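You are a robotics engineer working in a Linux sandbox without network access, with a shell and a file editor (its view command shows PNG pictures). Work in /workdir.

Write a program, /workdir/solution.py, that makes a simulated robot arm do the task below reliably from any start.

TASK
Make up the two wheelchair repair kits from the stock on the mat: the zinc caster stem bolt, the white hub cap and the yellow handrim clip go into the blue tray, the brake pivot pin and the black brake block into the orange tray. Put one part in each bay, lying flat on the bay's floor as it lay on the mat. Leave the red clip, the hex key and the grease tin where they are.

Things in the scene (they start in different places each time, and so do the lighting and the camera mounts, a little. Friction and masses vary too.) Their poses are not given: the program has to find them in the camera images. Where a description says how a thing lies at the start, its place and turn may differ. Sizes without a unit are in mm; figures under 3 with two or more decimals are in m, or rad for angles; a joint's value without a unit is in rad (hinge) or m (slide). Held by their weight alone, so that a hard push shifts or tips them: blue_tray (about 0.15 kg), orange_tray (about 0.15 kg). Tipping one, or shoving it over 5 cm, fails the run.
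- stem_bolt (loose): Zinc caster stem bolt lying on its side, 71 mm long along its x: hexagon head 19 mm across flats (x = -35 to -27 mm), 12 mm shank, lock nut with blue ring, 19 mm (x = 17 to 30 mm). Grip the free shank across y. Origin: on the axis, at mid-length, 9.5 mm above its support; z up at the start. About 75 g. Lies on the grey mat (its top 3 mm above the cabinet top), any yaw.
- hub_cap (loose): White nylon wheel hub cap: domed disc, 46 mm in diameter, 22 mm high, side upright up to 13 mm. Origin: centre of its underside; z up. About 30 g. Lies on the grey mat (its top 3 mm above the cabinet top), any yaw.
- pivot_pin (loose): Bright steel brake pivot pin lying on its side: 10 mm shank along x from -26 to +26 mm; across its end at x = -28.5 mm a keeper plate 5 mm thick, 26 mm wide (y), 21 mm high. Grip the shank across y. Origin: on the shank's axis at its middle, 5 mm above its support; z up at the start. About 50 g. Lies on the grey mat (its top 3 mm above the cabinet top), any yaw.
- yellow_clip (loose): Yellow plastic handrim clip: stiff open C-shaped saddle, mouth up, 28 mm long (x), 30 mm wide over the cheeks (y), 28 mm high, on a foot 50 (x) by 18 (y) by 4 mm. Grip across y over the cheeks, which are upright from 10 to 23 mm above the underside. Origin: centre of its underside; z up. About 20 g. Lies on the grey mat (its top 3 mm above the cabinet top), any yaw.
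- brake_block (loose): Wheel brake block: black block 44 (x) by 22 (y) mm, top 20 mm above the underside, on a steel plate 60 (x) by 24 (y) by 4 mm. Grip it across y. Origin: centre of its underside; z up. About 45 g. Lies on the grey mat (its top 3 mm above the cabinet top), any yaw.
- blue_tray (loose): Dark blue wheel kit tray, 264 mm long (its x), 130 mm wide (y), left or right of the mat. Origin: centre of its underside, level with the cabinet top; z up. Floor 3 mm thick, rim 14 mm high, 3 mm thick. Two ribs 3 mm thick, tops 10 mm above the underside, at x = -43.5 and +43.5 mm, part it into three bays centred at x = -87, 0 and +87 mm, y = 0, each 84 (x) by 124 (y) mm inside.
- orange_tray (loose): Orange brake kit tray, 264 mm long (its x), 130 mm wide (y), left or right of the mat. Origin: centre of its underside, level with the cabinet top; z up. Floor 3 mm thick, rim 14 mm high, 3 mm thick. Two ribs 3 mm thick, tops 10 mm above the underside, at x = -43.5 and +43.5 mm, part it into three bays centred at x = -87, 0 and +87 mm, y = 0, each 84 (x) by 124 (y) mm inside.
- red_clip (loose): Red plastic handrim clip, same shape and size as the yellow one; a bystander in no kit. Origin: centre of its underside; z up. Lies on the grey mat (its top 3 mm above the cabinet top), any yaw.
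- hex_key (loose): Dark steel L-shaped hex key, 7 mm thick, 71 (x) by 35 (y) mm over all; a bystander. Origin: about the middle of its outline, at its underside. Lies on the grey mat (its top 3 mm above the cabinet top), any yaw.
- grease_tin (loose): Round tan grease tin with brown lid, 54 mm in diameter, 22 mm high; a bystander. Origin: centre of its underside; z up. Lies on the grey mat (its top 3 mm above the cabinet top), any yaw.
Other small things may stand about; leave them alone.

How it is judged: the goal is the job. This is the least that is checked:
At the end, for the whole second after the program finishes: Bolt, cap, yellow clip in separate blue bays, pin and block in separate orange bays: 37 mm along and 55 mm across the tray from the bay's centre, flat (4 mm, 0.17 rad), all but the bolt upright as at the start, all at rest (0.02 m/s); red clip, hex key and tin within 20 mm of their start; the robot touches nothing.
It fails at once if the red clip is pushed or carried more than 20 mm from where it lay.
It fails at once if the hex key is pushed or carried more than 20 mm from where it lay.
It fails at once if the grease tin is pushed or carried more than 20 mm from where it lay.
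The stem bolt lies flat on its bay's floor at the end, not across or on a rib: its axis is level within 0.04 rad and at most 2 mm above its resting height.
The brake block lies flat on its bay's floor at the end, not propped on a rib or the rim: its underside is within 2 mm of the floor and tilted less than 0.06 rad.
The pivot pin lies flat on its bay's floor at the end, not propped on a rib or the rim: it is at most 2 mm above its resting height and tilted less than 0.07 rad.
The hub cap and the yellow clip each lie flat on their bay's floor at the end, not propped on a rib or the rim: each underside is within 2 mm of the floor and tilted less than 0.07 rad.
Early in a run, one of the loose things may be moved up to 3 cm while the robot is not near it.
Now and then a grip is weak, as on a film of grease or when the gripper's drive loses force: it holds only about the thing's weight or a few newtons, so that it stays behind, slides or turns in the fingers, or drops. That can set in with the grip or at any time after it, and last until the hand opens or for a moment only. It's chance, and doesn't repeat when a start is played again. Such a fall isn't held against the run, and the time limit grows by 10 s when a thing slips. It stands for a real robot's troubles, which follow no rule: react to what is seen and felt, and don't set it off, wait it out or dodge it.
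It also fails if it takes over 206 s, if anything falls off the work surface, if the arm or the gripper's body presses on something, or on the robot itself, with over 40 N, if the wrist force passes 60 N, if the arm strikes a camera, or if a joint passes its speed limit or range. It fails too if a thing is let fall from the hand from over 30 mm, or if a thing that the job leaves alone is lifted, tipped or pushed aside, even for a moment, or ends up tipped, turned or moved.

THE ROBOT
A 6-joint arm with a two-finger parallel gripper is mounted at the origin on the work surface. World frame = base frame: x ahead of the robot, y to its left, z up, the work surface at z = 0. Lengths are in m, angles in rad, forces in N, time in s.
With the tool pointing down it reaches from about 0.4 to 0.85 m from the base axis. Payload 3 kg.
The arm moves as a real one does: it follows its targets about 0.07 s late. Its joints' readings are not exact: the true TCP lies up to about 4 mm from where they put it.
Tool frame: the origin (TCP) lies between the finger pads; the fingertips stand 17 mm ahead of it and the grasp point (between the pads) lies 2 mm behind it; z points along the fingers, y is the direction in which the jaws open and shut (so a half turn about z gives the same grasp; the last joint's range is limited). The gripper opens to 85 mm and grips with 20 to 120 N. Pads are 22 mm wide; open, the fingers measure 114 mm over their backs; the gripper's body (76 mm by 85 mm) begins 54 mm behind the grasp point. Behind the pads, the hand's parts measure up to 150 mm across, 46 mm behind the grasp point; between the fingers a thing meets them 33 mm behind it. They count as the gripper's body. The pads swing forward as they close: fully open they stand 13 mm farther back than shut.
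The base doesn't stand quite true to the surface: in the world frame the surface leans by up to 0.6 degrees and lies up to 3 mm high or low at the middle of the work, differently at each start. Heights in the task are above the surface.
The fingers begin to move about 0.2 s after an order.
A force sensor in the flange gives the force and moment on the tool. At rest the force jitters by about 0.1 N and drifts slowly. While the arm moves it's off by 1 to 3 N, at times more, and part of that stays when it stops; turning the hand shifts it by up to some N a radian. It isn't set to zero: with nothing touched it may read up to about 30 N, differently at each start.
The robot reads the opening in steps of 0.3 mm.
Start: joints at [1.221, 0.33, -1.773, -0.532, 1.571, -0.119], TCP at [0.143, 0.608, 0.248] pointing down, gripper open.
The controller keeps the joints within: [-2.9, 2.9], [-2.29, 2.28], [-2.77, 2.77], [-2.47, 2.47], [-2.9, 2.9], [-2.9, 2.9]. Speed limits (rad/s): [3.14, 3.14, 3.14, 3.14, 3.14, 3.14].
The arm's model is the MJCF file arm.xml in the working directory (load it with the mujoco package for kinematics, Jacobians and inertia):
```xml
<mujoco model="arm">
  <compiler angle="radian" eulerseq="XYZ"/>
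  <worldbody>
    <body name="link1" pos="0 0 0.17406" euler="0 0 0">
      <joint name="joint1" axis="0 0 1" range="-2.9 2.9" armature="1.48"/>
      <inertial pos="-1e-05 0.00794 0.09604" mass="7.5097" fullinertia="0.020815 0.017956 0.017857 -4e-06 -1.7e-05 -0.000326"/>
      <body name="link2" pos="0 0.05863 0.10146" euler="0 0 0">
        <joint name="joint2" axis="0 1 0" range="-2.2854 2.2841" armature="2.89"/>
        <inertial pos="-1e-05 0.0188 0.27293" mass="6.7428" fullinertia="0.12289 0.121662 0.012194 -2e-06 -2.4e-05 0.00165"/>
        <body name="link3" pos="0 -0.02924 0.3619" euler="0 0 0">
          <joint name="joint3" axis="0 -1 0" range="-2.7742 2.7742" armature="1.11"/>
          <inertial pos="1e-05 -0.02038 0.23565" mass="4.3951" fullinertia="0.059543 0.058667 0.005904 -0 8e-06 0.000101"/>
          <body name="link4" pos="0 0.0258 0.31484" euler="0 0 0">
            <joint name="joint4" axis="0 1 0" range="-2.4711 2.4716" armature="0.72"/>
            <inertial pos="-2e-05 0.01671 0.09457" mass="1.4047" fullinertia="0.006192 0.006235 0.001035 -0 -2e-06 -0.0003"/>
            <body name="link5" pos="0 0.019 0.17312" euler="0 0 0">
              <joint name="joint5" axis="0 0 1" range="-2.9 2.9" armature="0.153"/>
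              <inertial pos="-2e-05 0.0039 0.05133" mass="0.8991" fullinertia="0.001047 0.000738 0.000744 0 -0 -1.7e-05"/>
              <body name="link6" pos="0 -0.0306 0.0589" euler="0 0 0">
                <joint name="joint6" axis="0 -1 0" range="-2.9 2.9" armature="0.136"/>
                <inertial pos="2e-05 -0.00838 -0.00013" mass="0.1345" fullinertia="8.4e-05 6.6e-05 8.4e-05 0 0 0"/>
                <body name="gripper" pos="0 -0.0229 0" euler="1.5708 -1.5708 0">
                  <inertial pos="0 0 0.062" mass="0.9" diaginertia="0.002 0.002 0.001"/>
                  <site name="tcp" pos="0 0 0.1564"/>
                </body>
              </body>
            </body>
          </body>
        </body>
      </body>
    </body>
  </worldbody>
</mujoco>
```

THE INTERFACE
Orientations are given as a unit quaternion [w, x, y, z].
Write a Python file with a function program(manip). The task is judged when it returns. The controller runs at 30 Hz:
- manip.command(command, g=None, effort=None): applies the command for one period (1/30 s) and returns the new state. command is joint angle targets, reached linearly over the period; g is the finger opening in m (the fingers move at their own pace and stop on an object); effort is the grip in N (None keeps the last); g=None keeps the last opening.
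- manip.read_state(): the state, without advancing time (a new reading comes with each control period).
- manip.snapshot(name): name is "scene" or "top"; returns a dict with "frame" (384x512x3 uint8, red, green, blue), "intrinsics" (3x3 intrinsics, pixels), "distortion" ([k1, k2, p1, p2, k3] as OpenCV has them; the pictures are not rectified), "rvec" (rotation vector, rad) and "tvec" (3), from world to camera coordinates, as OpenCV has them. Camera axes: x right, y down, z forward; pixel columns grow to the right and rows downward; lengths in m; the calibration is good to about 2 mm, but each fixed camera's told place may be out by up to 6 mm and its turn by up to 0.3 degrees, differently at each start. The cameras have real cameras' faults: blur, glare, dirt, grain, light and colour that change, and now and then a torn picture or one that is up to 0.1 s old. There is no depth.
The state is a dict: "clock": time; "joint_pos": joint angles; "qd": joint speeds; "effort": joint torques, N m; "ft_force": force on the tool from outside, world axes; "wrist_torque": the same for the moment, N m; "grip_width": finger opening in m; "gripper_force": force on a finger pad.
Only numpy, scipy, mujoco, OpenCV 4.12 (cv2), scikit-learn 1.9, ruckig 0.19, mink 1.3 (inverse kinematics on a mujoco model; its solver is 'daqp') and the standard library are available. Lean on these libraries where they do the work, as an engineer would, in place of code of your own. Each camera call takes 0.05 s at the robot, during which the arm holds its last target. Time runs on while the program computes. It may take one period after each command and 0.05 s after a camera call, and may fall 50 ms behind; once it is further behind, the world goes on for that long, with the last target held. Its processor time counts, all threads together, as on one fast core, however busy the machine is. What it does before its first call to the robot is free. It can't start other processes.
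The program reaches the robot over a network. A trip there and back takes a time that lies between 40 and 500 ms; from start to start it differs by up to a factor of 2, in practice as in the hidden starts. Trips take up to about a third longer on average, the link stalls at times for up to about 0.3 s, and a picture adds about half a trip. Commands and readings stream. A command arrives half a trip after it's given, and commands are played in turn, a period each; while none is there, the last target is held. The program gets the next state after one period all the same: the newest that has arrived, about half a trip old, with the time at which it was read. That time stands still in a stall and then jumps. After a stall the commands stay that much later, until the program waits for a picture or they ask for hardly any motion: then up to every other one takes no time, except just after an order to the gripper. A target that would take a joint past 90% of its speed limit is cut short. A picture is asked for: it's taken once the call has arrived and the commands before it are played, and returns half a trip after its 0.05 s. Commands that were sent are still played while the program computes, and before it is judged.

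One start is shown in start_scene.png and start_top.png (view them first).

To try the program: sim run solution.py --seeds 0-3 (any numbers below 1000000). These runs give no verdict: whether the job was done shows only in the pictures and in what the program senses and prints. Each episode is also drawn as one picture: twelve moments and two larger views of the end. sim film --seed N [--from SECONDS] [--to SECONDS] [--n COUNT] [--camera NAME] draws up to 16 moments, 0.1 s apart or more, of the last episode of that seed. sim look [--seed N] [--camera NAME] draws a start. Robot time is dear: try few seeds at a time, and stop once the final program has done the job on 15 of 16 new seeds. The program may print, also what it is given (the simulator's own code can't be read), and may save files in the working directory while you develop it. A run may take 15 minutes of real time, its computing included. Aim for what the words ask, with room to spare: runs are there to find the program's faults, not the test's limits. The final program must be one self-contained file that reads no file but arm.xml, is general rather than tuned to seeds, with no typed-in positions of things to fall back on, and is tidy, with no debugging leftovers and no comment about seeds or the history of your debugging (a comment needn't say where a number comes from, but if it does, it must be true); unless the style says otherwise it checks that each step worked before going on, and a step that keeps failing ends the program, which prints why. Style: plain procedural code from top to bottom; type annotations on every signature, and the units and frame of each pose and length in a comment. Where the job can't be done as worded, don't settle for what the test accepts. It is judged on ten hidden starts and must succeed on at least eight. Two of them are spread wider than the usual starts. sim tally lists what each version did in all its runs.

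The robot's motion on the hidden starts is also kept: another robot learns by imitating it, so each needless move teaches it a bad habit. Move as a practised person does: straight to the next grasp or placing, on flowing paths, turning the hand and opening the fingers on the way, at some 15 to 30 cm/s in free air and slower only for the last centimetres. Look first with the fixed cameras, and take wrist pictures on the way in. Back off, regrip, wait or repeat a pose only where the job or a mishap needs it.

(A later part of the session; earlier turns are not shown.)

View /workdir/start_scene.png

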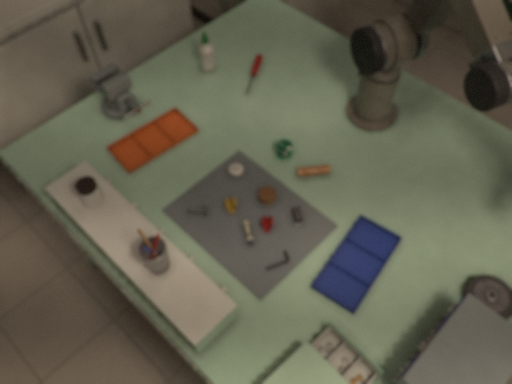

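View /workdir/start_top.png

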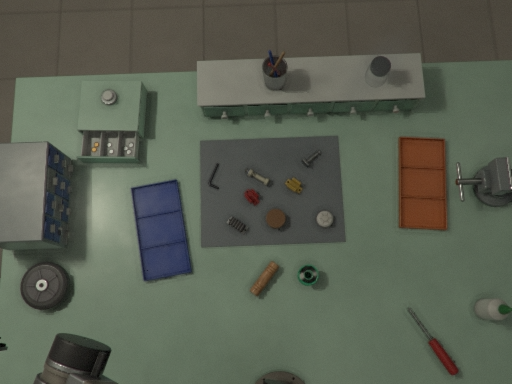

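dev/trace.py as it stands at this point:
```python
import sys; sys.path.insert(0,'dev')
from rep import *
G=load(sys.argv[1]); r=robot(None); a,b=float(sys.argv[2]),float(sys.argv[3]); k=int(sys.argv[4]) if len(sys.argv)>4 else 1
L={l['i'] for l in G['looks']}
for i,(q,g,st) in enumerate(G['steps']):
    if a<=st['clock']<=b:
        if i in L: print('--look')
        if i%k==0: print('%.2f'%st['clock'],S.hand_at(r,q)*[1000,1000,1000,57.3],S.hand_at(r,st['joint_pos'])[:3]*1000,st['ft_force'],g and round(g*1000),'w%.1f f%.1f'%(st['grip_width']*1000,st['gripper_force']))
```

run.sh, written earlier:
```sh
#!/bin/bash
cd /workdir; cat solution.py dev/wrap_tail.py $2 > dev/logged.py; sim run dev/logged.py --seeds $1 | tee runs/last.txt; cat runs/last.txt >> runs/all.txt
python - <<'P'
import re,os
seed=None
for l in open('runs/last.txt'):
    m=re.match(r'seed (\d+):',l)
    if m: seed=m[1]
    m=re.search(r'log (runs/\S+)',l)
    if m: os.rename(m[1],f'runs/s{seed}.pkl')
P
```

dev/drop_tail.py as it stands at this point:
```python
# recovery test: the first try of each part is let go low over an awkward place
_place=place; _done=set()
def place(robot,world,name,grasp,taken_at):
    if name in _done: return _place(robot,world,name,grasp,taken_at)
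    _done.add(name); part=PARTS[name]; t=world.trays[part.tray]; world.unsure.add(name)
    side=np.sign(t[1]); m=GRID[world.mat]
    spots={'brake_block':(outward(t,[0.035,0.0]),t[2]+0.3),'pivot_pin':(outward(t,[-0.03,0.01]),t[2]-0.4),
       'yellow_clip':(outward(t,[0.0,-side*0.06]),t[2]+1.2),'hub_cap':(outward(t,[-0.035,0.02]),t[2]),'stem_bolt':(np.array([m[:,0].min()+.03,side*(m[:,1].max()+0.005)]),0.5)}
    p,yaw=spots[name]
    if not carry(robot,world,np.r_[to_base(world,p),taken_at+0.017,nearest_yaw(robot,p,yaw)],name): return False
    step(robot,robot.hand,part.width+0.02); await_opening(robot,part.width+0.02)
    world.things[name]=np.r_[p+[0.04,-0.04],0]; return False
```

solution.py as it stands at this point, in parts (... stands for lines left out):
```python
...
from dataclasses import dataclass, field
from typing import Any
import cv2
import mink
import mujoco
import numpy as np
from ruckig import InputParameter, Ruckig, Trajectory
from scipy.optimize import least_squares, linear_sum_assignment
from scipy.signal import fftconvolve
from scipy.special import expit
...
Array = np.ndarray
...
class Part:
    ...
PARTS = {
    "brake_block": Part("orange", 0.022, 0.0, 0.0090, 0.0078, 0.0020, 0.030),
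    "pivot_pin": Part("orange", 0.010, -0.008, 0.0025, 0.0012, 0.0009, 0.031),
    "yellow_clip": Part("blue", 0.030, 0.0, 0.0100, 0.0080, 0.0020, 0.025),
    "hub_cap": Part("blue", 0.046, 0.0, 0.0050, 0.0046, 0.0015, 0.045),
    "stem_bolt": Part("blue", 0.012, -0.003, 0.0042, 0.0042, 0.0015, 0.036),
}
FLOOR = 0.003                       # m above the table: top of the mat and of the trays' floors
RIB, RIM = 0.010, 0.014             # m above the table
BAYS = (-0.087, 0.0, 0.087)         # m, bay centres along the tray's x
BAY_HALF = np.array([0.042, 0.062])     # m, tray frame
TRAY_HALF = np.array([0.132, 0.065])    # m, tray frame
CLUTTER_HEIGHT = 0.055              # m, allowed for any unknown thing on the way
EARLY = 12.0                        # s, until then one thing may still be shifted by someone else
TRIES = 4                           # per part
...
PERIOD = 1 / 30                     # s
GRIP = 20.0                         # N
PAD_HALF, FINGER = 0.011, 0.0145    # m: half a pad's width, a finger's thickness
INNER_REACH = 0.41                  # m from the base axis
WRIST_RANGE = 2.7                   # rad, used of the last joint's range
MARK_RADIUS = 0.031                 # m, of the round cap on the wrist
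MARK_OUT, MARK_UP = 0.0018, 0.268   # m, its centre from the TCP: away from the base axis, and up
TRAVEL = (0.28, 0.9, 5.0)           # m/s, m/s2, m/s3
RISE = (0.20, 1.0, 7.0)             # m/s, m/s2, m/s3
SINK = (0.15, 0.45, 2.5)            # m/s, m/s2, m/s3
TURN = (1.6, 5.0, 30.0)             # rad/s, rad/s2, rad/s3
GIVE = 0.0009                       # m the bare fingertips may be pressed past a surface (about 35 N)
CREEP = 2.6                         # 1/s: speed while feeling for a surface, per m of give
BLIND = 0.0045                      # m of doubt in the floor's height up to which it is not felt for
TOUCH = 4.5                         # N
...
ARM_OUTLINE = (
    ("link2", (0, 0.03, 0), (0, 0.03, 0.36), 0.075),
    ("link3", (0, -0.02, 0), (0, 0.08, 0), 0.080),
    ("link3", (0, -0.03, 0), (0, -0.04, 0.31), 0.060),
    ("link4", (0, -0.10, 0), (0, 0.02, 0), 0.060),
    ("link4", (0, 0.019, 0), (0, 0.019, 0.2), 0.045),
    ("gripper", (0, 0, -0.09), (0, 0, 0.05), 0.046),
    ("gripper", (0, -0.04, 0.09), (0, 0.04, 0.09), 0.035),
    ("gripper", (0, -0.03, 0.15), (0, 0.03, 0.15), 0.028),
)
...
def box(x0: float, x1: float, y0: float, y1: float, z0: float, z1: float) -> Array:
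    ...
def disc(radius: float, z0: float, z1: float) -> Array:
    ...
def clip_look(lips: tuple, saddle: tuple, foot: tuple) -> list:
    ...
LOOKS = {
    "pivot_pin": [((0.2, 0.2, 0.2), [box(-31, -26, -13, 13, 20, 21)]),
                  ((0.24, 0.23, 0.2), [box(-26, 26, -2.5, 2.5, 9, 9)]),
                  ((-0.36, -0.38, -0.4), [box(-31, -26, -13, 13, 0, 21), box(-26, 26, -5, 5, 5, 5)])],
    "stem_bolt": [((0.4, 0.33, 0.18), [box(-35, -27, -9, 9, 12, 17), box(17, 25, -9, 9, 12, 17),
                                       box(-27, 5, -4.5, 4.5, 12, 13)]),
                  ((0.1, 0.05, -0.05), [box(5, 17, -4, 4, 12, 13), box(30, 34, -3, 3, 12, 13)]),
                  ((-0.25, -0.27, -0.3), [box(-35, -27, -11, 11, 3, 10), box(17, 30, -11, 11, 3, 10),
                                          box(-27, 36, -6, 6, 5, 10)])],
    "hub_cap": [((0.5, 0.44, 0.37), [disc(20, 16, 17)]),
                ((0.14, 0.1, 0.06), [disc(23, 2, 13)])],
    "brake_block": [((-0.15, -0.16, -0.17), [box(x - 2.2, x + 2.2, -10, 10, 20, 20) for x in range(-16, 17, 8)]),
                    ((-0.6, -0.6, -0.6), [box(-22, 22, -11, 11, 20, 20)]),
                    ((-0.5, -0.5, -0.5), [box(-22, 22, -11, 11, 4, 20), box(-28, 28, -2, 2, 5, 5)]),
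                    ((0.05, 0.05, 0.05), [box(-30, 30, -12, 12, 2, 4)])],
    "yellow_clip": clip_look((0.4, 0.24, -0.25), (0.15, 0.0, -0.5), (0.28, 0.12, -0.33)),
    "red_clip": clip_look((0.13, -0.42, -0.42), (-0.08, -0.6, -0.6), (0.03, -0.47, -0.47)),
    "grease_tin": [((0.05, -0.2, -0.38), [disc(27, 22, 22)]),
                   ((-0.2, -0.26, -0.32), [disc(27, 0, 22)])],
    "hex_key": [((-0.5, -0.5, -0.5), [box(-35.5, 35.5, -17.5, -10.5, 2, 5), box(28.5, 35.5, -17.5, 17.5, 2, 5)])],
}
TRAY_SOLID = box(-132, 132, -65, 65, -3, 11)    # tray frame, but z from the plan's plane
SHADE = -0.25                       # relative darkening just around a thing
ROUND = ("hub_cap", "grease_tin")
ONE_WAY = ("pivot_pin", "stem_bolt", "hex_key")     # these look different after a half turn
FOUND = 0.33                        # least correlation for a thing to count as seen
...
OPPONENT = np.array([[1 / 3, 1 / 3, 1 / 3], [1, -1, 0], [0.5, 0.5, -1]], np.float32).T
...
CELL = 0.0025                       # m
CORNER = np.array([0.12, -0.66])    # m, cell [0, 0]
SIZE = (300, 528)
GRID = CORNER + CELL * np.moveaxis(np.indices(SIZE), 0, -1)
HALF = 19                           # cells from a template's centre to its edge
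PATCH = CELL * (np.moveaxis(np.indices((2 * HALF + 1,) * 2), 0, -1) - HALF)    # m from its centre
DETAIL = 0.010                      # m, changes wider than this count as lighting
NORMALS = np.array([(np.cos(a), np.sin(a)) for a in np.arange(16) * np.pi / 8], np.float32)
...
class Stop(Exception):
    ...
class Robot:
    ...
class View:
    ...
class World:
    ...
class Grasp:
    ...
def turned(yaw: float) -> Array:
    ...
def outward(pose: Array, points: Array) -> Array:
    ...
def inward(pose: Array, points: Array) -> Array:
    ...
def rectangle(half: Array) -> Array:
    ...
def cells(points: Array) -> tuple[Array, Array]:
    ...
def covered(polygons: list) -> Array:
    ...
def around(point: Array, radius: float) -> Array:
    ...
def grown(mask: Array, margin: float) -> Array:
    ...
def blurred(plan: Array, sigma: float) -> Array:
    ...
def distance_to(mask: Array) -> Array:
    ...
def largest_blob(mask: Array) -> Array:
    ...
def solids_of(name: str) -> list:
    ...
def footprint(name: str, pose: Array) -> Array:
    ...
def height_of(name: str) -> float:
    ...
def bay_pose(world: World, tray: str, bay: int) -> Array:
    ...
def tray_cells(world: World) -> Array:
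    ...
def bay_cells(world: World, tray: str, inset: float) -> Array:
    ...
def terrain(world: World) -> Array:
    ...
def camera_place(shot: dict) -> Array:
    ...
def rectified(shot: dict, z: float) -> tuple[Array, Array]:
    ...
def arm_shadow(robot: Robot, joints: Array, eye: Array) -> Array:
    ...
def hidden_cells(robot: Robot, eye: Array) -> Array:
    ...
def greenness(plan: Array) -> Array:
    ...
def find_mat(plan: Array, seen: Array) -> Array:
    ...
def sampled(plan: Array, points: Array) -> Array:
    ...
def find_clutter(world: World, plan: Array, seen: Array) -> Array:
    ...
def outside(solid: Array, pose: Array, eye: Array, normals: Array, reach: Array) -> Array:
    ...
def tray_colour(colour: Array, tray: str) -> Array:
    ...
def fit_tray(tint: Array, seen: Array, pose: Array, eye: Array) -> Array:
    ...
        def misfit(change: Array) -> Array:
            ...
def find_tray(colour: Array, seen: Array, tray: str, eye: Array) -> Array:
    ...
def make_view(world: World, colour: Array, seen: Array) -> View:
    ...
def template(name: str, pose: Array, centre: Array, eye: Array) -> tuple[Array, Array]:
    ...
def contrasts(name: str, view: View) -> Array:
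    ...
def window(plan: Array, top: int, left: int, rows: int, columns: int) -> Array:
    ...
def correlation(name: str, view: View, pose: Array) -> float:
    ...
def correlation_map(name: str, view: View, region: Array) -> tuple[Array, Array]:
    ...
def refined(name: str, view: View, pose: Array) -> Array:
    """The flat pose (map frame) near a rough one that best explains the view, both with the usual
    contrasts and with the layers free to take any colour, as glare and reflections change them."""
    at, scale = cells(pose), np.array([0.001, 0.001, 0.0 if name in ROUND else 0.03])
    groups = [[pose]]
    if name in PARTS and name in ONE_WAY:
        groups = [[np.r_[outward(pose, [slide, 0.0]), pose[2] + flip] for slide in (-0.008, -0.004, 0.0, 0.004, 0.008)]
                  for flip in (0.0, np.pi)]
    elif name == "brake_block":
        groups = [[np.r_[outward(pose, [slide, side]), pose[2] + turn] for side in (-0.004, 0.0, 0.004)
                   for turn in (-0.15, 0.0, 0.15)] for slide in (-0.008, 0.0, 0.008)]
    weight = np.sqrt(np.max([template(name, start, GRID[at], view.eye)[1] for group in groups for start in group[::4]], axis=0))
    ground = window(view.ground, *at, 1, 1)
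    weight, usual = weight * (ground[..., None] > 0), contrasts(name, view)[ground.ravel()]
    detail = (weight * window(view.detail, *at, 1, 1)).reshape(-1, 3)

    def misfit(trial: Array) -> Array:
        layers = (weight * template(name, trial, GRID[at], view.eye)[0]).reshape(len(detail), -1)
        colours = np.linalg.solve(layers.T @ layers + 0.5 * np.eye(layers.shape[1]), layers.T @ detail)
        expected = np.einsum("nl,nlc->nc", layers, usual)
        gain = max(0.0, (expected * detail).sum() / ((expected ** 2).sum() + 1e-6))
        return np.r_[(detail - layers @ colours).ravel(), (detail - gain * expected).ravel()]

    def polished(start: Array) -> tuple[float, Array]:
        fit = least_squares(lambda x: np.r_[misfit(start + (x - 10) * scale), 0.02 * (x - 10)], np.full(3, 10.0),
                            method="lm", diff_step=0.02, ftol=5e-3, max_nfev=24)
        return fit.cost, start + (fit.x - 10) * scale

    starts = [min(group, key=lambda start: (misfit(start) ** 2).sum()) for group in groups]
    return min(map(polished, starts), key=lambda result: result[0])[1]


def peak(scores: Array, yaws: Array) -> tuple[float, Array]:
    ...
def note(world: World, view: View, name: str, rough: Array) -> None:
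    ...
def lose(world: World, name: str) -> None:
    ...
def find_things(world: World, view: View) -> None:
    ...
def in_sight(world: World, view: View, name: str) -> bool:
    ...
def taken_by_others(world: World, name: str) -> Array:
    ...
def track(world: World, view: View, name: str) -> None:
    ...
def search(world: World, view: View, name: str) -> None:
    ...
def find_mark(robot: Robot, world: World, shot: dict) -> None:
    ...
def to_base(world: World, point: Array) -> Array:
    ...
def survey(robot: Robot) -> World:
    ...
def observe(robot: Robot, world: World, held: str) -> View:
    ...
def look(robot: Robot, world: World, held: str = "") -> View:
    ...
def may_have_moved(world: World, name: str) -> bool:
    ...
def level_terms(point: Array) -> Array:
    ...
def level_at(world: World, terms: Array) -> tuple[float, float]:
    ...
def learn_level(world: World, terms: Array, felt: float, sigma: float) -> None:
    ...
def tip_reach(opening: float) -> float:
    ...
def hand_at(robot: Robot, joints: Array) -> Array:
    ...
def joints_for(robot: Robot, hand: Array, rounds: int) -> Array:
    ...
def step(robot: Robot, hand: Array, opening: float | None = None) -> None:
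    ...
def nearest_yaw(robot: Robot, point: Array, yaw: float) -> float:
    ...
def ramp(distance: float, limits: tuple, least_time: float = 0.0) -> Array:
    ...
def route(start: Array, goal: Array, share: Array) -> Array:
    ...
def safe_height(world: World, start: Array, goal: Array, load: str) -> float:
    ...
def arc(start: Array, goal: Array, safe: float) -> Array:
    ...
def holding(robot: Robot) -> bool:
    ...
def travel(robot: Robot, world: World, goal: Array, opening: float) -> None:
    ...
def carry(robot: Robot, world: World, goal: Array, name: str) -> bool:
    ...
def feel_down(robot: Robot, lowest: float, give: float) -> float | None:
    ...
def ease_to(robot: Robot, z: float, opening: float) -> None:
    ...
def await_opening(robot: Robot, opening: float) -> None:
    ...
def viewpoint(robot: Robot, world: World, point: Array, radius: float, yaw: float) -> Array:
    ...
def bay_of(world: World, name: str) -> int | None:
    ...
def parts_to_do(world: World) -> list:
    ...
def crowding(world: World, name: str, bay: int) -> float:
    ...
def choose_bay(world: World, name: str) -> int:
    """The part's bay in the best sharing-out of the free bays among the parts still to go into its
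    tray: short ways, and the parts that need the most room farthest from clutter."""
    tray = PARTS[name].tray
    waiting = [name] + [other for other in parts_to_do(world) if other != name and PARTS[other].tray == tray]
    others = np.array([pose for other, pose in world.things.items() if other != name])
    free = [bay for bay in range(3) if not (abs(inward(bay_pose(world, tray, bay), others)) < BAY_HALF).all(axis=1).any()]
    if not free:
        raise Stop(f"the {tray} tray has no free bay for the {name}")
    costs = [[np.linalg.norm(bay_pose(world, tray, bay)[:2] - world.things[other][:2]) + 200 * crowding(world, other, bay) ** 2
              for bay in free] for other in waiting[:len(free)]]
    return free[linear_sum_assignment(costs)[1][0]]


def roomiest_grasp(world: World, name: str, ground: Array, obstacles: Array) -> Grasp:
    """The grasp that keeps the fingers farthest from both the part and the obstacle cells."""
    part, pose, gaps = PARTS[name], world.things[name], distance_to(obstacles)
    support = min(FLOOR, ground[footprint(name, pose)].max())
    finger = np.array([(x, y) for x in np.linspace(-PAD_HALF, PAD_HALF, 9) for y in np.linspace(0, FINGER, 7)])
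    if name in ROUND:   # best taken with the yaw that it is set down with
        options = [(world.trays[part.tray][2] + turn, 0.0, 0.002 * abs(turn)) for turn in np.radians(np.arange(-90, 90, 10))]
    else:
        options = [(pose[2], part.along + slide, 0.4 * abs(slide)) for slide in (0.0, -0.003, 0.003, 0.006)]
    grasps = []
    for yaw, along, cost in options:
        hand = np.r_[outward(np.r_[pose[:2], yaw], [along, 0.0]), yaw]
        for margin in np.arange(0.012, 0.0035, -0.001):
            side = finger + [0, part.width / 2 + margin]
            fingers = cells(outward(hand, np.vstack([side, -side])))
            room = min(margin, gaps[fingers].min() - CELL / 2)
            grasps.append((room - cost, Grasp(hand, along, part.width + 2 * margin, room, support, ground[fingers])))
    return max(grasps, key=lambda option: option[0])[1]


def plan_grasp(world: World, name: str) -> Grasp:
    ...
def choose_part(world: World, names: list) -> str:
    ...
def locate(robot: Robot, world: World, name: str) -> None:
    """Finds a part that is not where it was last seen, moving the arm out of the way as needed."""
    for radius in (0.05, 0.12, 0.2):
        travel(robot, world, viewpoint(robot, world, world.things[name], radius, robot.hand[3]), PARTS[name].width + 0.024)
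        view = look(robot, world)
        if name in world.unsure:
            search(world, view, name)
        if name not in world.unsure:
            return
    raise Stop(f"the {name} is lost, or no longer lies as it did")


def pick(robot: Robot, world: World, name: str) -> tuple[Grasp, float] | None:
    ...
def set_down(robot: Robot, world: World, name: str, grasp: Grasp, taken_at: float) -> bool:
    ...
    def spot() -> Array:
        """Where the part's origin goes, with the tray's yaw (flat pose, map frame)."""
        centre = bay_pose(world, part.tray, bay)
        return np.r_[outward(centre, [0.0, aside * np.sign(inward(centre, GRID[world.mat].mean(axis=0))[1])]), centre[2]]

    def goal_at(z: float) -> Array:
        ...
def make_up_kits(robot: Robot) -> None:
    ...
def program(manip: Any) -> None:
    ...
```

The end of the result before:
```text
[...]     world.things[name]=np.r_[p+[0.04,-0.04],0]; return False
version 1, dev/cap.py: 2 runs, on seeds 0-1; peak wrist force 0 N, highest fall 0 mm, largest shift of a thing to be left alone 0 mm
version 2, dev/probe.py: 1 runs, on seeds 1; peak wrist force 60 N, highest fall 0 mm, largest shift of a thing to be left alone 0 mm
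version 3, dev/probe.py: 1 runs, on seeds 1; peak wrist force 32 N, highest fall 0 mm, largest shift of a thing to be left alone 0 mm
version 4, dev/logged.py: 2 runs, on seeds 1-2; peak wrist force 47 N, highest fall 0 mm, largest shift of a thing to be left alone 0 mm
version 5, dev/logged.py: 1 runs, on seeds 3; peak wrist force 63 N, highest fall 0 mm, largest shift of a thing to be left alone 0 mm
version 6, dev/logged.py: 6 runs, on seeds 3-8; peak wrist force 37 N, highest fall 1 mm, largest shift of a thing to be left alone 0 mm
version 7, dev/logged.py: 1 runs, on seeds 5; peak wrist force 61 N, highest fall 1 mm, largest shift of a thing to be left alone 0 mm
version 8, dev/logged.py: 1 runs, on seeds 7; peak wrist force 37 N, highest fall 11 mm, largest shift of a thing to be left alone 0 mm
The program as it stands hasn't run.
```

```bash
cd /workdir && python - <<'P'
s=open('solution.py').read()
def rep(a,b,n=1):
    global s
    assert s.count(a)==n,(a,s.count(a))
    s=s.replace(a,b)
rep('''    weight = np.sqrt(np.max([template(name, start, GRID[at], view.eye)[1] for group in groups for start in group[::4]], axis=0))
    ground = window(view.ground, *at, 1, 1)
    weight, usual = weight * (ground[..., None] > 0), contrasts(name, view)[ground.ravel()]
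''','''    weights = [template(name, start, GRID[at], view.eye)[1] for group in groups for start in group[::4]]
    ground = window(view.ground, *at, 1, 1)
    weight, usual = np.sqrt(np.max(weights, axis=0)) * (ground[..., None] > 0), contrasts(name, view)[ground.ravel()]
''')
rep('''    free = [bay for bay in range(3) if not (abs(inward(bay_pose(world, tray, bay), others)) < BAY_HALF).all(axis=1).any()]
''','''    centres = [bay_pose(world, tray, bay) for bay in range(3)]
    free = [bay for bay in range(3) if not (abs(inward(centres[bay], others)) < BAY_HALF).all(axis=1).any()]
''')
rep('''    costs = [[np.linalg.norm(bay_pose(world, tray, bay)[:2] - world.things[other][:2]) + 200''','''    costs = [[np.linalg.norm(centres[bay][:2] - world.things[other][:2]) + 200''')
rep('''        options = [(world.trays[part.tray][2] + turn, 0.0, 0.002 * abs(turn)) for turn in np.radians(np.arange(-90, 90, 10))]
''','''        turns = np.radians(np.arange(-90, 90, 10))
        options = [(world.trays[part.tray][2] + turn, 0.0, 0.002 * abs(turn)) for turn in turns]
''')
rep('''        travel(robot, world, viewpoint(robot, world, world.things[name], radius, robot.hand[3]), PARTS[name].width + 0.024)
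''','''        aside = viewpoint(robot, world, world.things[name], radius, robot.hand[3])
        travel(robot, world, aside, PARTS[name].width + 0.024)
''')
rep('''        return np.r_[outward(centre, [0.0, aside * np.sign(inward(centre, GRID[world.mat].mean(axis=0))[1])]), centre[2]]
''','''        side = np.sign(inward(centre, GRID[world.mat].mean(axis=0))[1])
        return np.r_[outward(centre, [0.0, side * aside]), centre[2]]
''')
open('solution.py','w').write(s)
P
sed -i 's/_place=place/_place=set_down/; s/^def place(/def set_down(/' dev/drop_tail.py
awk 'length>120{print FILENAME": "FNR": "length}' solution.py
python - <<'P'
import ast
t=ast.parse(open('/workdir/solution.py').read())
names={n.id for n in ast.walk(t) if isinstance(n,ast.Name) and isinstance(n.ctx,ast.Load)}|{n.attr for n in ast.walk(t) if isinstance(n,ast.Attribute)}
for n in ast.walk(t):
    if isinstance(n,ast.FunctionDef):
        if n.returns is None or any(a.annotation is None for a in n.args.args): print('ann',n.name)
        if n.name not in names: print('unused fn',n.name)
        used={x.id for x in ast.walk(n) if isinstance(x,ast.Name) and isinstance(x.ctx,ast.Load)}
        for a in n.args.args:
            if a.arg not in used: print('unused arg',n.name,a.arg)
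        for x in ast.walk(n):
            if isinstance(x,ast.Name) and isinstance(x.ctx,ast.Store) and x.id not in used and x.id!='_': print('unused var',n.name,x.id)
    if isinstance(n,ast.Name) and isinstance(n.ctx,ast.Store) and n.id not in names: print('never read',n.id)
    if isinstance(n,(ast.Import,ast.ImportFrom)):
        for a in n.names:
            if (a.asname or a.name) not in names: print('imp',a.name)
P
OMP_NUM_THREADS=1 python dev/off.py | tail -8
```

```bash
cd /workdir && dev/run.sh 5,39,112 && python dev/rep.py 5 39 112
```

```text
unused fn program
never read _
never read _
never read _
never read _
never read _
never read _
never read _
never read _
never read _
74 [ 415. -200.] [725. 200.] [0.88 0.85 0.9  0.47 0.81 0.83 0.79 0.87] [12.   11.    9.25 12.   12.  ] 0.75
75 [ 415. -200.] [725. 200.] [0.84 0.85 0.88 0.46 0.81 0.81 0.8  0.92] [ 8.75 12.   12.   11.74 12.  ] 0.78
106 [ 415. -200.] [725. 200.] [0.8  0.89 0.87 0.8  0.83 0.83 0.81 0.88] [12. 12.  5. 12. 12.] 0.83
107 [ 415. -200.] [725. 200.] [0.82 0.87 0.85 0.74 0.86 0.85 0.82 0.92] [11.25 12.    6.   12.   12.  ] 0.75
112 [ 415. -200.] [725. 200.] [0.85 0.87 0.91 0.76 0.78 0.82 0.82 0.91] [12. 12.  5. 12. 12.] 0.74
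[ 0.8   0.86  0.89  0.73  0.8   0.83  0.81  0.91 12.   12.   12.   12.   12.    0.78]
[ 0.53  0.78  0.8   0.4   0.71  0.66  0.66  0.75  4.24  7.    4.   11.24  6.    0.65]
[ 0.37  0.27 -0.2 ] [0.63 0.45 0.2 ]
```

```text
seed 5: ran (54.88 s, 1.75 s of it while the program computed)
  peaks (forces smoothed over 0.04 s; joint_speed as a share of its limit): {'wrist_N': 28.21, 'joint_speed': 0.59}
  printed:
      7.8 s  brake_block: slipped from the fingers
     15.1 s  brake_block: set down
     26.6 s  pivot_pin: set down
     33.8 s  yellow_clip: set down
     40.4 s  hub_cap: set down
     51.2 s  stem_bolt: set down
     53.4 s  both kits are made up; each part was seen in its bay.
    log runs/r224966487.pkl
seed 39: ran (45.79 s, 1.55 s of it while the program computed)
  peaks (forces smoothed over 0.04 s; joint_speed as a share of its limit): {'wrist_N': 21.94, 'joint_speed': 0.42}
  printed:
     12.3 s  brake_block: set down
     21.2 s  pivot_pin: set down
     28.0 s  yellow_clip: set down
     36.0 s  hub_cap: set down
     42.4 s  stem_bolt: set down
     44.3 s  both kits are made up; each part was seen in its bay.
    log runs/r224944306.pkl
seed 112: ran (53.84 s, 1.6 s of it while the program computed)
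  peaks (forces smoothed over 0.04 s; joint_speed as a share of its limit): {'wrist_N': 21.57, 'joint_speed': 0.5}
  printed:
     12.0 s  brake_block: set down
     25.4 s  pivot_pin: set down
     32.2 s  hub_cap: set down
     44.3 s  stem_bolt: set down
     50.2 s  yellow_clip: set down
     52.2 s  both kits are made up; each part was seen in its bay.
    log runs/r224961630.pkl
seed 5 drawn, picture: /workdir/pics/film_18_5.png
seed 39 drawn, picture: /workdir/pics/film_18_39.png
seed 112 drawn, picture: /workdir/pics/film_18_112.png
3 run
== seed 5
0 1.2 cpu 0.95  None 
1 4.5 cpu 0.10  [546.9 223.6  -2.4  -0.6]  yellow_clip:[ 18.7 -13.9]-0d s=0.87
2 6.6 cpu 0.07 brake_block [588.  131.6  -2.4  -1.2] 
3 9.4 cpu 0.17  [584.  211.8  -1.8  -1.2]  brake_block:[ 1.8 -0.1]2d s=0.60
4 11.4 cpu 0.07 brake_block [589.6 131.9  -3.9  -1.5] 
5 15.1 cpu 0.07 brake_block [573.2 426.1  -0.9  -2.4]  brake_block?
6 23.2 cpu 0.25 pivot_pin [559.8  -3.6  -3.3   0. ]  yellow_clip:[0.1 0.1]0d s=0.74 brake_block:[2.5 1. ]-0d s=0.82 bay2[2.4 1.3]
7 26.6 cpu 0.07 pivot_pin [485.6 435.   -0.3  -1.8]  pivot_pin?
8 30.8 cpu 0.13 yellow_clip [ 502.4 -134.5   -3.     1.8]  pivot_pin:[-0.5 -0.3]-1d s=0.72 bay1[-0.5 -0.4]
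9 33.8 cpu 0.06 yellow_clip [ 547.3 -446.    -4.2    1.8]  yellow_clip?
10 37.0 cpu 0.15 hub_cap [ 657.3 -156.2   -3.6    0.3]  yellow_clip:[-1.3  2. ]-1d s=0.87 bay2[-1.5 11.8]
11 40.4 cpu 0.07 hub_cap [ 460.8 -446.    -3.6    2.4]  hub_cap?
12 44.2 cpu 0.08 stem_bolt [655.1  47.8  -2.7  -0.6]  hub_cap:[2. 5.]-0d s=0.88 bay1[1.6 8.3]
13 51.2 cpu 0.07 stem_bolt [ 373.3 -444.6   -3.     3.3]  stem_bolt?
14 53.4 cpu 0.21  [ 494.5 -375.3   -4.2    0.6]  stem_bolt:[1.3 1.2]-0d s=0.89 bay0[1.2 1.3]
feel 0.6s from 33.7 felt 33.9 peak 15
feel 4.3s from 27.3 felt 20.7 peak 24
feel 2.7s from 27.7 felt 22.1 peak 14
level [ 1.6  1.4  7.3  1.   0.4 -0.1]
 hold 6.6 brake_block 22/21.5 21/21.5 1/21.8 0/9.6 0/0.0 0/0.0 0/0.0 0/9.6
== seed 39
0 1.0 cpu 0.88  None 
1 5.0 cpu 0.07  [587.6 -27.9  -1.5   1.2] 
2 7.2 cpu 0.09 brake_block None  yellow_clip:[19.2 -1.1]-1d s=0.78
3 12.2 cpu 0.07 brake_block [610.8 367.4  -2.4  -1.2]  brake_block?
4 18.3 cpu 0.21 pivot_pin [569.6  55.3  -1.8  -0.3]  brake_block:[-0.6 -3.4]2d s=0.79 bay2[-0.2 -3.4]
5 21.2 cpu 0.07 pivot_pin [525.6 386.6  -2.1  -1.2]  pivot_pin?
6 24.7 cpu 0.13 yellow_clip [672.3 -30.2  -0.6   0.9]  pivot_pin:[0.3 0.6]-0d s=0.89 bay1[0.3 0.6]
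7 28.0 cpu 0.07 yellow_clip [ 652.9 -437.6    1.5   -0.6]  yellow_clip?
8 31.9 cpu 0.10 hub_cap [574.1 157.9  -0.9  -1.8]  yellow_clip:[ 3.4 -1.6]1d s=0.67 bay2[ 3.5 -1.3]
9 36.0 cpu 0.07 hub_cap [ 478.1 -423.4    1.5   -1.5]  hub_cap?
10 39.1 cpu 0.08 stem_bolt None  hub_cap:[0.6 0.9]0d s=0.84 bay0[0.6 0.9]
11 42.4 cpu 0.07 stem_bolt [ 564.1 -428.2    1.5   -0.6]  stem_bolt?
12 44.3 cpu 0.15  [ 656.5 -319.5    1.2   -1.5]  stem_bolt:[ 1.1 -0.2]0d s=0.84 bay1[1.1 4.4]
feel 1.0s from 36.7 felt 35.1 peak 14
feel 2.6s from 27.7 felt 23.9 peak 21
level [ 4.3 -0.6  6.4 -0.1  0.3 -0. ]
== seed 112
0 1.1 cpu 0.88  None 
1 5.2 cpu 0.15  [584.4 -16.1  -2.7   6.9]  brake_block:[28.1  6.7]1d s=0.73
2 7.5 cpu 0.07 brake_block [ 707.3 -147.5    0.3    6.3] 
3 12.0 cpu 0.07 brake_block [ 537.3 -386.4   -0.3    7.2]  brake_block?
4 21.7 cpu 0.23 pivot_pin [687.   96.6  -0.9   6.9]  brake_block:[ 2.2 -2.9]-0d s=0.83 bay2[ 2.8 -2.7]
5 25.4 cpu 0.07 pivot_pin [ 450.7 -370.6    0.6    7.5]  pivot_pin?
6 29.0 cpu 0.13 hub_cap [581.4  50.   -2.4   5.1]  pivot_pin:[ 2.2 -1.3]-1d s=0.86 bay1[ 2.2 -1.1]
7 32.2 cpu 0.07 hub_cap [549.2 342.4  -0.9   6.6]  hub_cap?
8 36.0 cpu 0.08 stem_bolt [ 528.5 -147.    -0.3    7.5]  hub_cap:[-0.9  1.6]-10d s=0.87 bay2[-1.   1.3]
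9 44.3 cpu 0.07 stem_bolt [378.2 378.   -1.2   6.3]  stem_bolt?
10 47.5 cpu 0.16 yellow_clip [491.4  86.5  -2.4   7.8]  stem_bolt:[ 0.  -2.8]0d s=0.86 bay0[ 0.4 -2.7]
11 50.2 cpu 0.07 yellow_clip [463.6 358.7   0.    5.1]  yellow_clip?
12 52.2 cpu 0.11  [490.8 207.4  -0.9   8.7]  yellow_clip:[-0.5 -1.7]-0d s=0.84 bay1[-0.2 -1.8]
feel 1.4s from 33.8 felt 31.4 peak 17
feel 5.6s from 27.5 felt 20.4 peak 7
feel 4.4s from 31.0 felt None peak 4
level [ 1.3 -0.5 -0.3 -0.2 -0.  -0. ]
```

View /workdir/pics/film_18_112.png

```bash
cd /workdir && python dev/trace.py 112 38 45 6; python dev/trace.py 112 14 22 8
```

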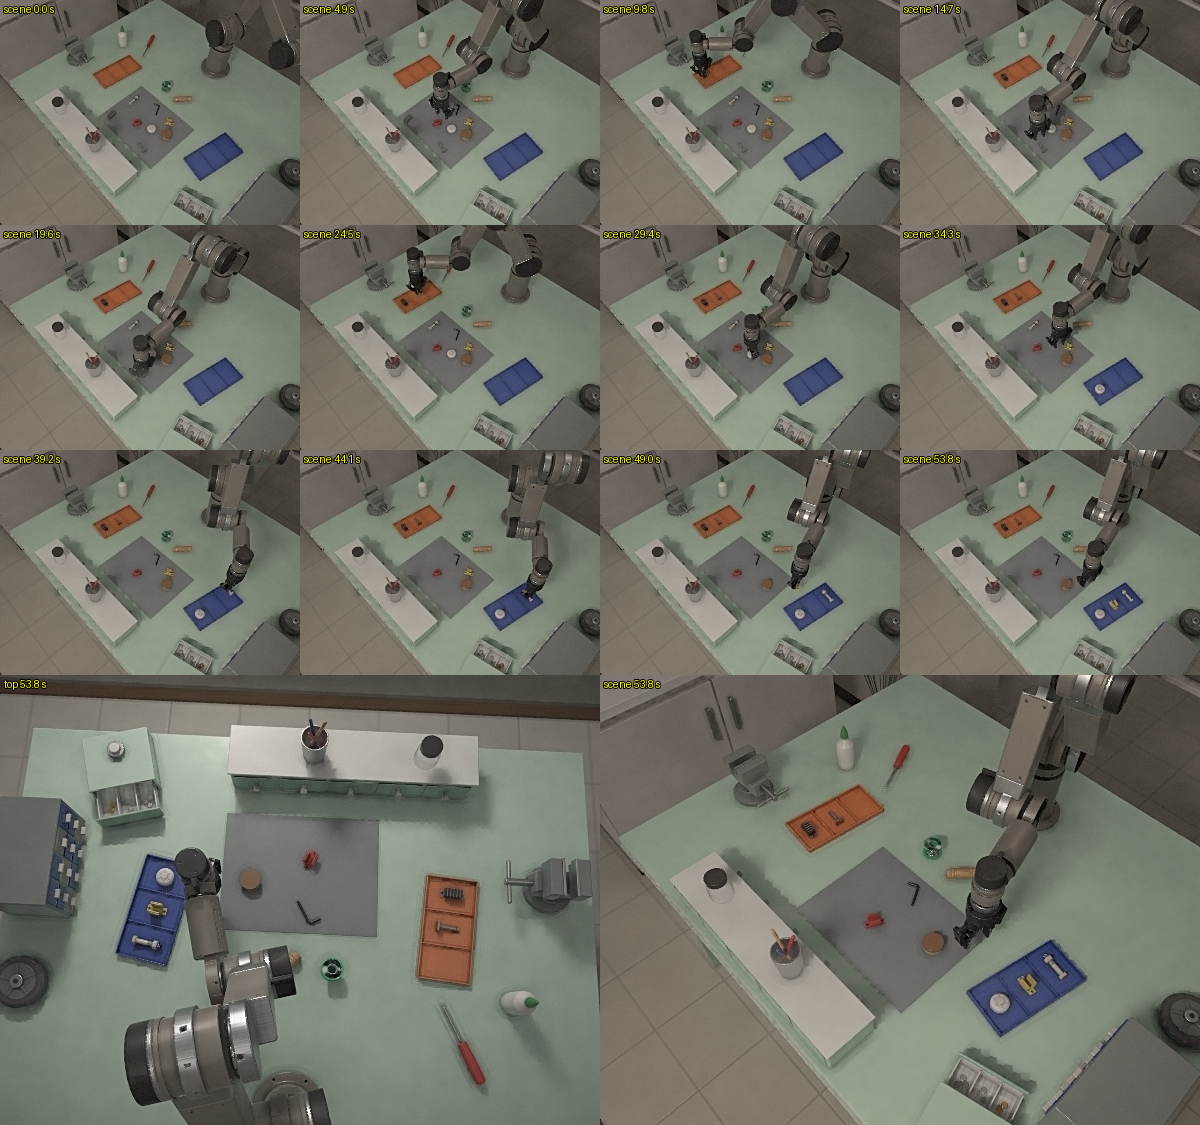

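```text
38.13 [408.7 265.7  81.9  64.2] [449.8 127.2  80.7] [ 7.5 -2.9 -7. ] None w10.6 f22.9
38.30 [393.5 318.8  81.9  71.4] [445.8 139.8  81. ] [ 10.4 -10.3  -6.1] None w10.6 f22.9
38.52 [380.9 362.6  78.8  77.3] [428.9 192.3  82.7] [ 8.8 -2.8 -6.5] None w10.6 f22.9
38.71 [376.9 376.5  62.1  79.2] [416.  241.5  85. ] [10.1 -0.5 -6.6] None w10.6 f22.9
38.89 [376.9 376.7  40.8  79.3] [402.3 290.2  85.2] [ 8.2 -0.6 -4.5] None w10.6 f22.9
39.12 [376.9 376.7  31.4  79.3] [385.8 348.7  84.3] [ 7.9 -1.8 -6. ] None w10.6 f22.9
39.34 [376.9 376.7  30.6  79.3] [376.6 373.   67.6] [ 8.4 -0.  -6.6] None w10.6 f22.9
39.53 [376.9 376.7  29.8  79.3] [376.3 374.6  46.8] [ 6.9 -2.  -4.5] None w10.6 f22.9
39.75 [376.9 376.7  29.5  79.3] [377.  375.1  32.5] [ 7.9 -1.5 -6. ] None w10.6 f22.9
39.92 [376.9 376.7  29.5  79.3] [376.8 376.2  30.9] [ 8.5 -1.4 -6.2] None w10.6 f22.9
40.09 [376.9 376.7  28.8  79.3] [376.8 376.6  30.2] [ 8.  -1.5 -6.3] None w10.6 f22.9
40.34 [376.9 376.7  28.   79.3] [376.8 376.7  29.5] [ 8.5 -1.5 -6.1] None w10.6 f22.9
40.54 [376.9 376.7  27.7  79.3] [376.9 376.7  29.1] [ 8.5 -1.2 -5.7] None w10.6 f22.9
40.70 [376.9 376.7  27.2  79.3] [376.9 376.7  28.5] [ 8.6 -1.1 -6.1] None w10.6 f22.9
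40.92 [376.9 376.7  26.5  79.3] [376.9 376.7  28. ] [ 8.2 -1.  -6.5] None w10.6 f22.9
41.15 [376.9 376.7  26.3  79.3] [376.9 376.7  27.5] [ 8.1 -1.4 -6.2] None w10.6 f22.9
41.34 [376.9 376.7  25.6  79.3] [376.7 376.6  26.6] [ 8.1 -1.6 -6.8] None w10.6 f22.9
41.52 [376.9 376.7  24.8  79.3] [376.7 376.6  26.3] [ 8.  -1.2 -6.9] None w10.6 f22.9
41.69 [376.9 376.7  24.8  79.3] [377.1 376.9  26.2] [ 8.  -1.1 -6.5] None w10.6 f22.9
41.91 [376.9 376.7  24.1  79.3] [377.  376.8  25.2] [ 8.  -1.2 -7.1] None w10.6 f22.9
42.14 [376.9 376.7  23.3  79.3] [376.9 376.8  24.8] [ 8.3 -1.  -7.3] None w10.6 f22.9
42.34 [376.9 376.7  23.1  79.3] [376.8 376.7  24.2] [ 7.2 -1.  -7.1] None w10.6 f22.9
42.49 [376.9 376.7  22.3  79.3] [376.7 376.6  23.6] [ 8.3 -1.1 -7.1] None w10.6 f22.9
42.73 [376.9 376.7  21.6  79.3] [377.  376.8  23.3] [ 8.6 -0.9 -6.3] None w10.6 f22.9
42.86 [376.9 376.7  21.6  79.3] [377.2 377.   23.4] [ 7.8 -1.2 -5.8] None w10.6 f22.9
43.11 [376.9 376.7  21.1  79.3] [377.1 376.9  22.4] [ 9.  -0.9 -3. ] None w10.9 f23.5
43.27 [376.9 376.7  20.3  79.3] [376.9 376.8  21.7] [ 8.7 -0.8 -3.5] None w10.9 f23.8
43.47 [376.9 376.7  20.2  79.3] [376.9 376.8  21.7] [ 8.8 -0.8 -3.2] None w10.9 f23.8
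--look
44.37 [376.9 376.7  20.5  79.3] [377.  376.8  20.3] [ 7.9 -1.6 -5.7] None w20.9 f0.0
44.62 [376.9 376.7  37.7  79.3] [377.  376.8  20.3] [ 7.6 -1.7 -5.4] None w20.9 f0.0
44.71 [379.2 370.9  69.2  80.1] [377.  376.8  20.3] [ 7.7 -1.8 -5.8] 40 w20.9 f0.0
44.97 [392.1 337.6  77.4  84.6] [377.9 377.5  25.6] [ 8.8 -1.9 -6.4] 40 w20.9 f0.0
14.03 [667.   37.6  78.3  79.6] [ 617.9 -112.8   79.9] [ 7.8 -1.7 -4.7] 34 w34.0 f0.0
14.25 [683.2  90.1  71.3  78.9] [636.5 -55.6  81. ] [ 8.8 -2.5 -5.7] 34 w34.0 f0.0
14.54 [685.2  96.4  43.7  78.9] [661.3  21.7  81.2] [ 7.2 -2.  -5.7] None w34.0 f0.0
14.86 [685.2  96.4  27.9  78.9] [681.9  86.8  72.8] [ 8.1 -0.3 -5. ] None w34.0 f0.0
15.05 [685.2  96.4  27.1  78.9] [683.7  94.8  50.5] [ 8.8 -0.6 -5.3] None w34.0 f0.0
15.38 [685.2  96.4  26.6  78.9] [685.   96.1  29.9] [ 8.3 -2.2 -5.1] None w34.0 f0.0
15.63 [685.2  96.4  26.3  78.9] [685.2  96.3  27.1] [ 8.  -1.  -5.2] None w34.0 f0.0
15.91 [685.2  96.4  25.8  78.9] [685.2  96.4  26.6] [ 7.9 -0.9 -5.2] None w34.0 f0.0
16.11 [685.2  96.4  25.7  78.9] [685.4  96.4  26.7] [ 7.7 -1.2 -4.6] None w34.0 f0.0
16.43 [685.2  96.4  25.2  78.9] [685.1  96.4  25.6] [ 7.9 -1.8 -5.1] None w34.0 f0.0
16.71 [685.2  96.4  24.8  78.9] [685.2  96.4  25.7] [ 7.9 -1.7 -5.1] None w34.0 f0.0
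16.97 [685.2  96.4  24.5  78.9] [685.1  96.4  24.8] [ 7.9 -1.8 -5.1] None w34.0 f0.0
17.20 [685.2  96.4  23.9  78.9] [685.1  96.4  24.7] [ 7.5 -1.4 -4.6] None w34.0 f0.0
17.49 [685.2  96.4  23.8  78.9] [685.7  96.4  25.2] [ 7.6 -1.1 -5.1] None w34.0 f0.0
17.76 [685.2  96.4  23.3  78.9] [685.4  96.4  23.9] [ 8.3 -1.4 -4.8] None w34.0 f0.0
18.01 [685.2  96.4  23.   78.9] [685.4  96.4  23.9] [ 8.2 -1.6 -4.9] None w34.0 f0.0
18.28 [685.2  96.4  22.8  78.9] [685.1  96.4  23.1] [ 7.5 -1.  -5.9] None w34.0 f0.0
18.58 [685.2  96.4  22.2  78.9] [685.3  96.4  23. ] [ 7.6 -1.8 -5.9] None w34.0 f0.0
18.82 [685.2  96.4  22.1  78.9] [685.3  96.4  23. ] [ 8.  -1.5 -5.9] None w34.0 f0.0
19.05 [685.2  96.4  21.7  78.9] [685.1  96.4  22. ] [ 7.8 -1.  -5.4] None w34.0 f0.0
19.29 [685.2  96.4  21.1  78.9] [685.1  96.4  22. ] [ 8.1 -1.  -5.6] None w34.0 f0.0
19.64 [685.2  96.4  21.   78.9] [684.9  96.4  21.4] [ 8.4 -1.8 -5.9] None w34.0 f0.0
19.89 [685.2  96.4  20.4  78.9] [685.   96.4  20.8] [ 8.2 -0.8 -5.7] None w34.0 f0.0
20.13 [685.2  96.4  20.   78.9] [685.   96.4  20.9] [ 8.2 -0.8 -5.7] None w34.0 f0.0
20.44 [685.2  96.4  19.5  78.9] [685.4  96.4  20.4] [ 6.9 -1.8 -2.8] None w34.0 f1.0
20.67 [685.2  96.4  22.2  78.9] [685.5  96.4  20.3] [ 4.  -1.4  0.8] None w34.0 f2.8
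--look
21.80 [685.2  96.4  25.   78.9] [686.   96.4  24.3] [ 8.5 -0.9 -6.3] None w8.7 f23.1
21.98 [684.3  94.6  57.7  78.9] [686.1  96.4  24.6] [ 8.2 -1.  -6.5] None w8.7 f23.1
```

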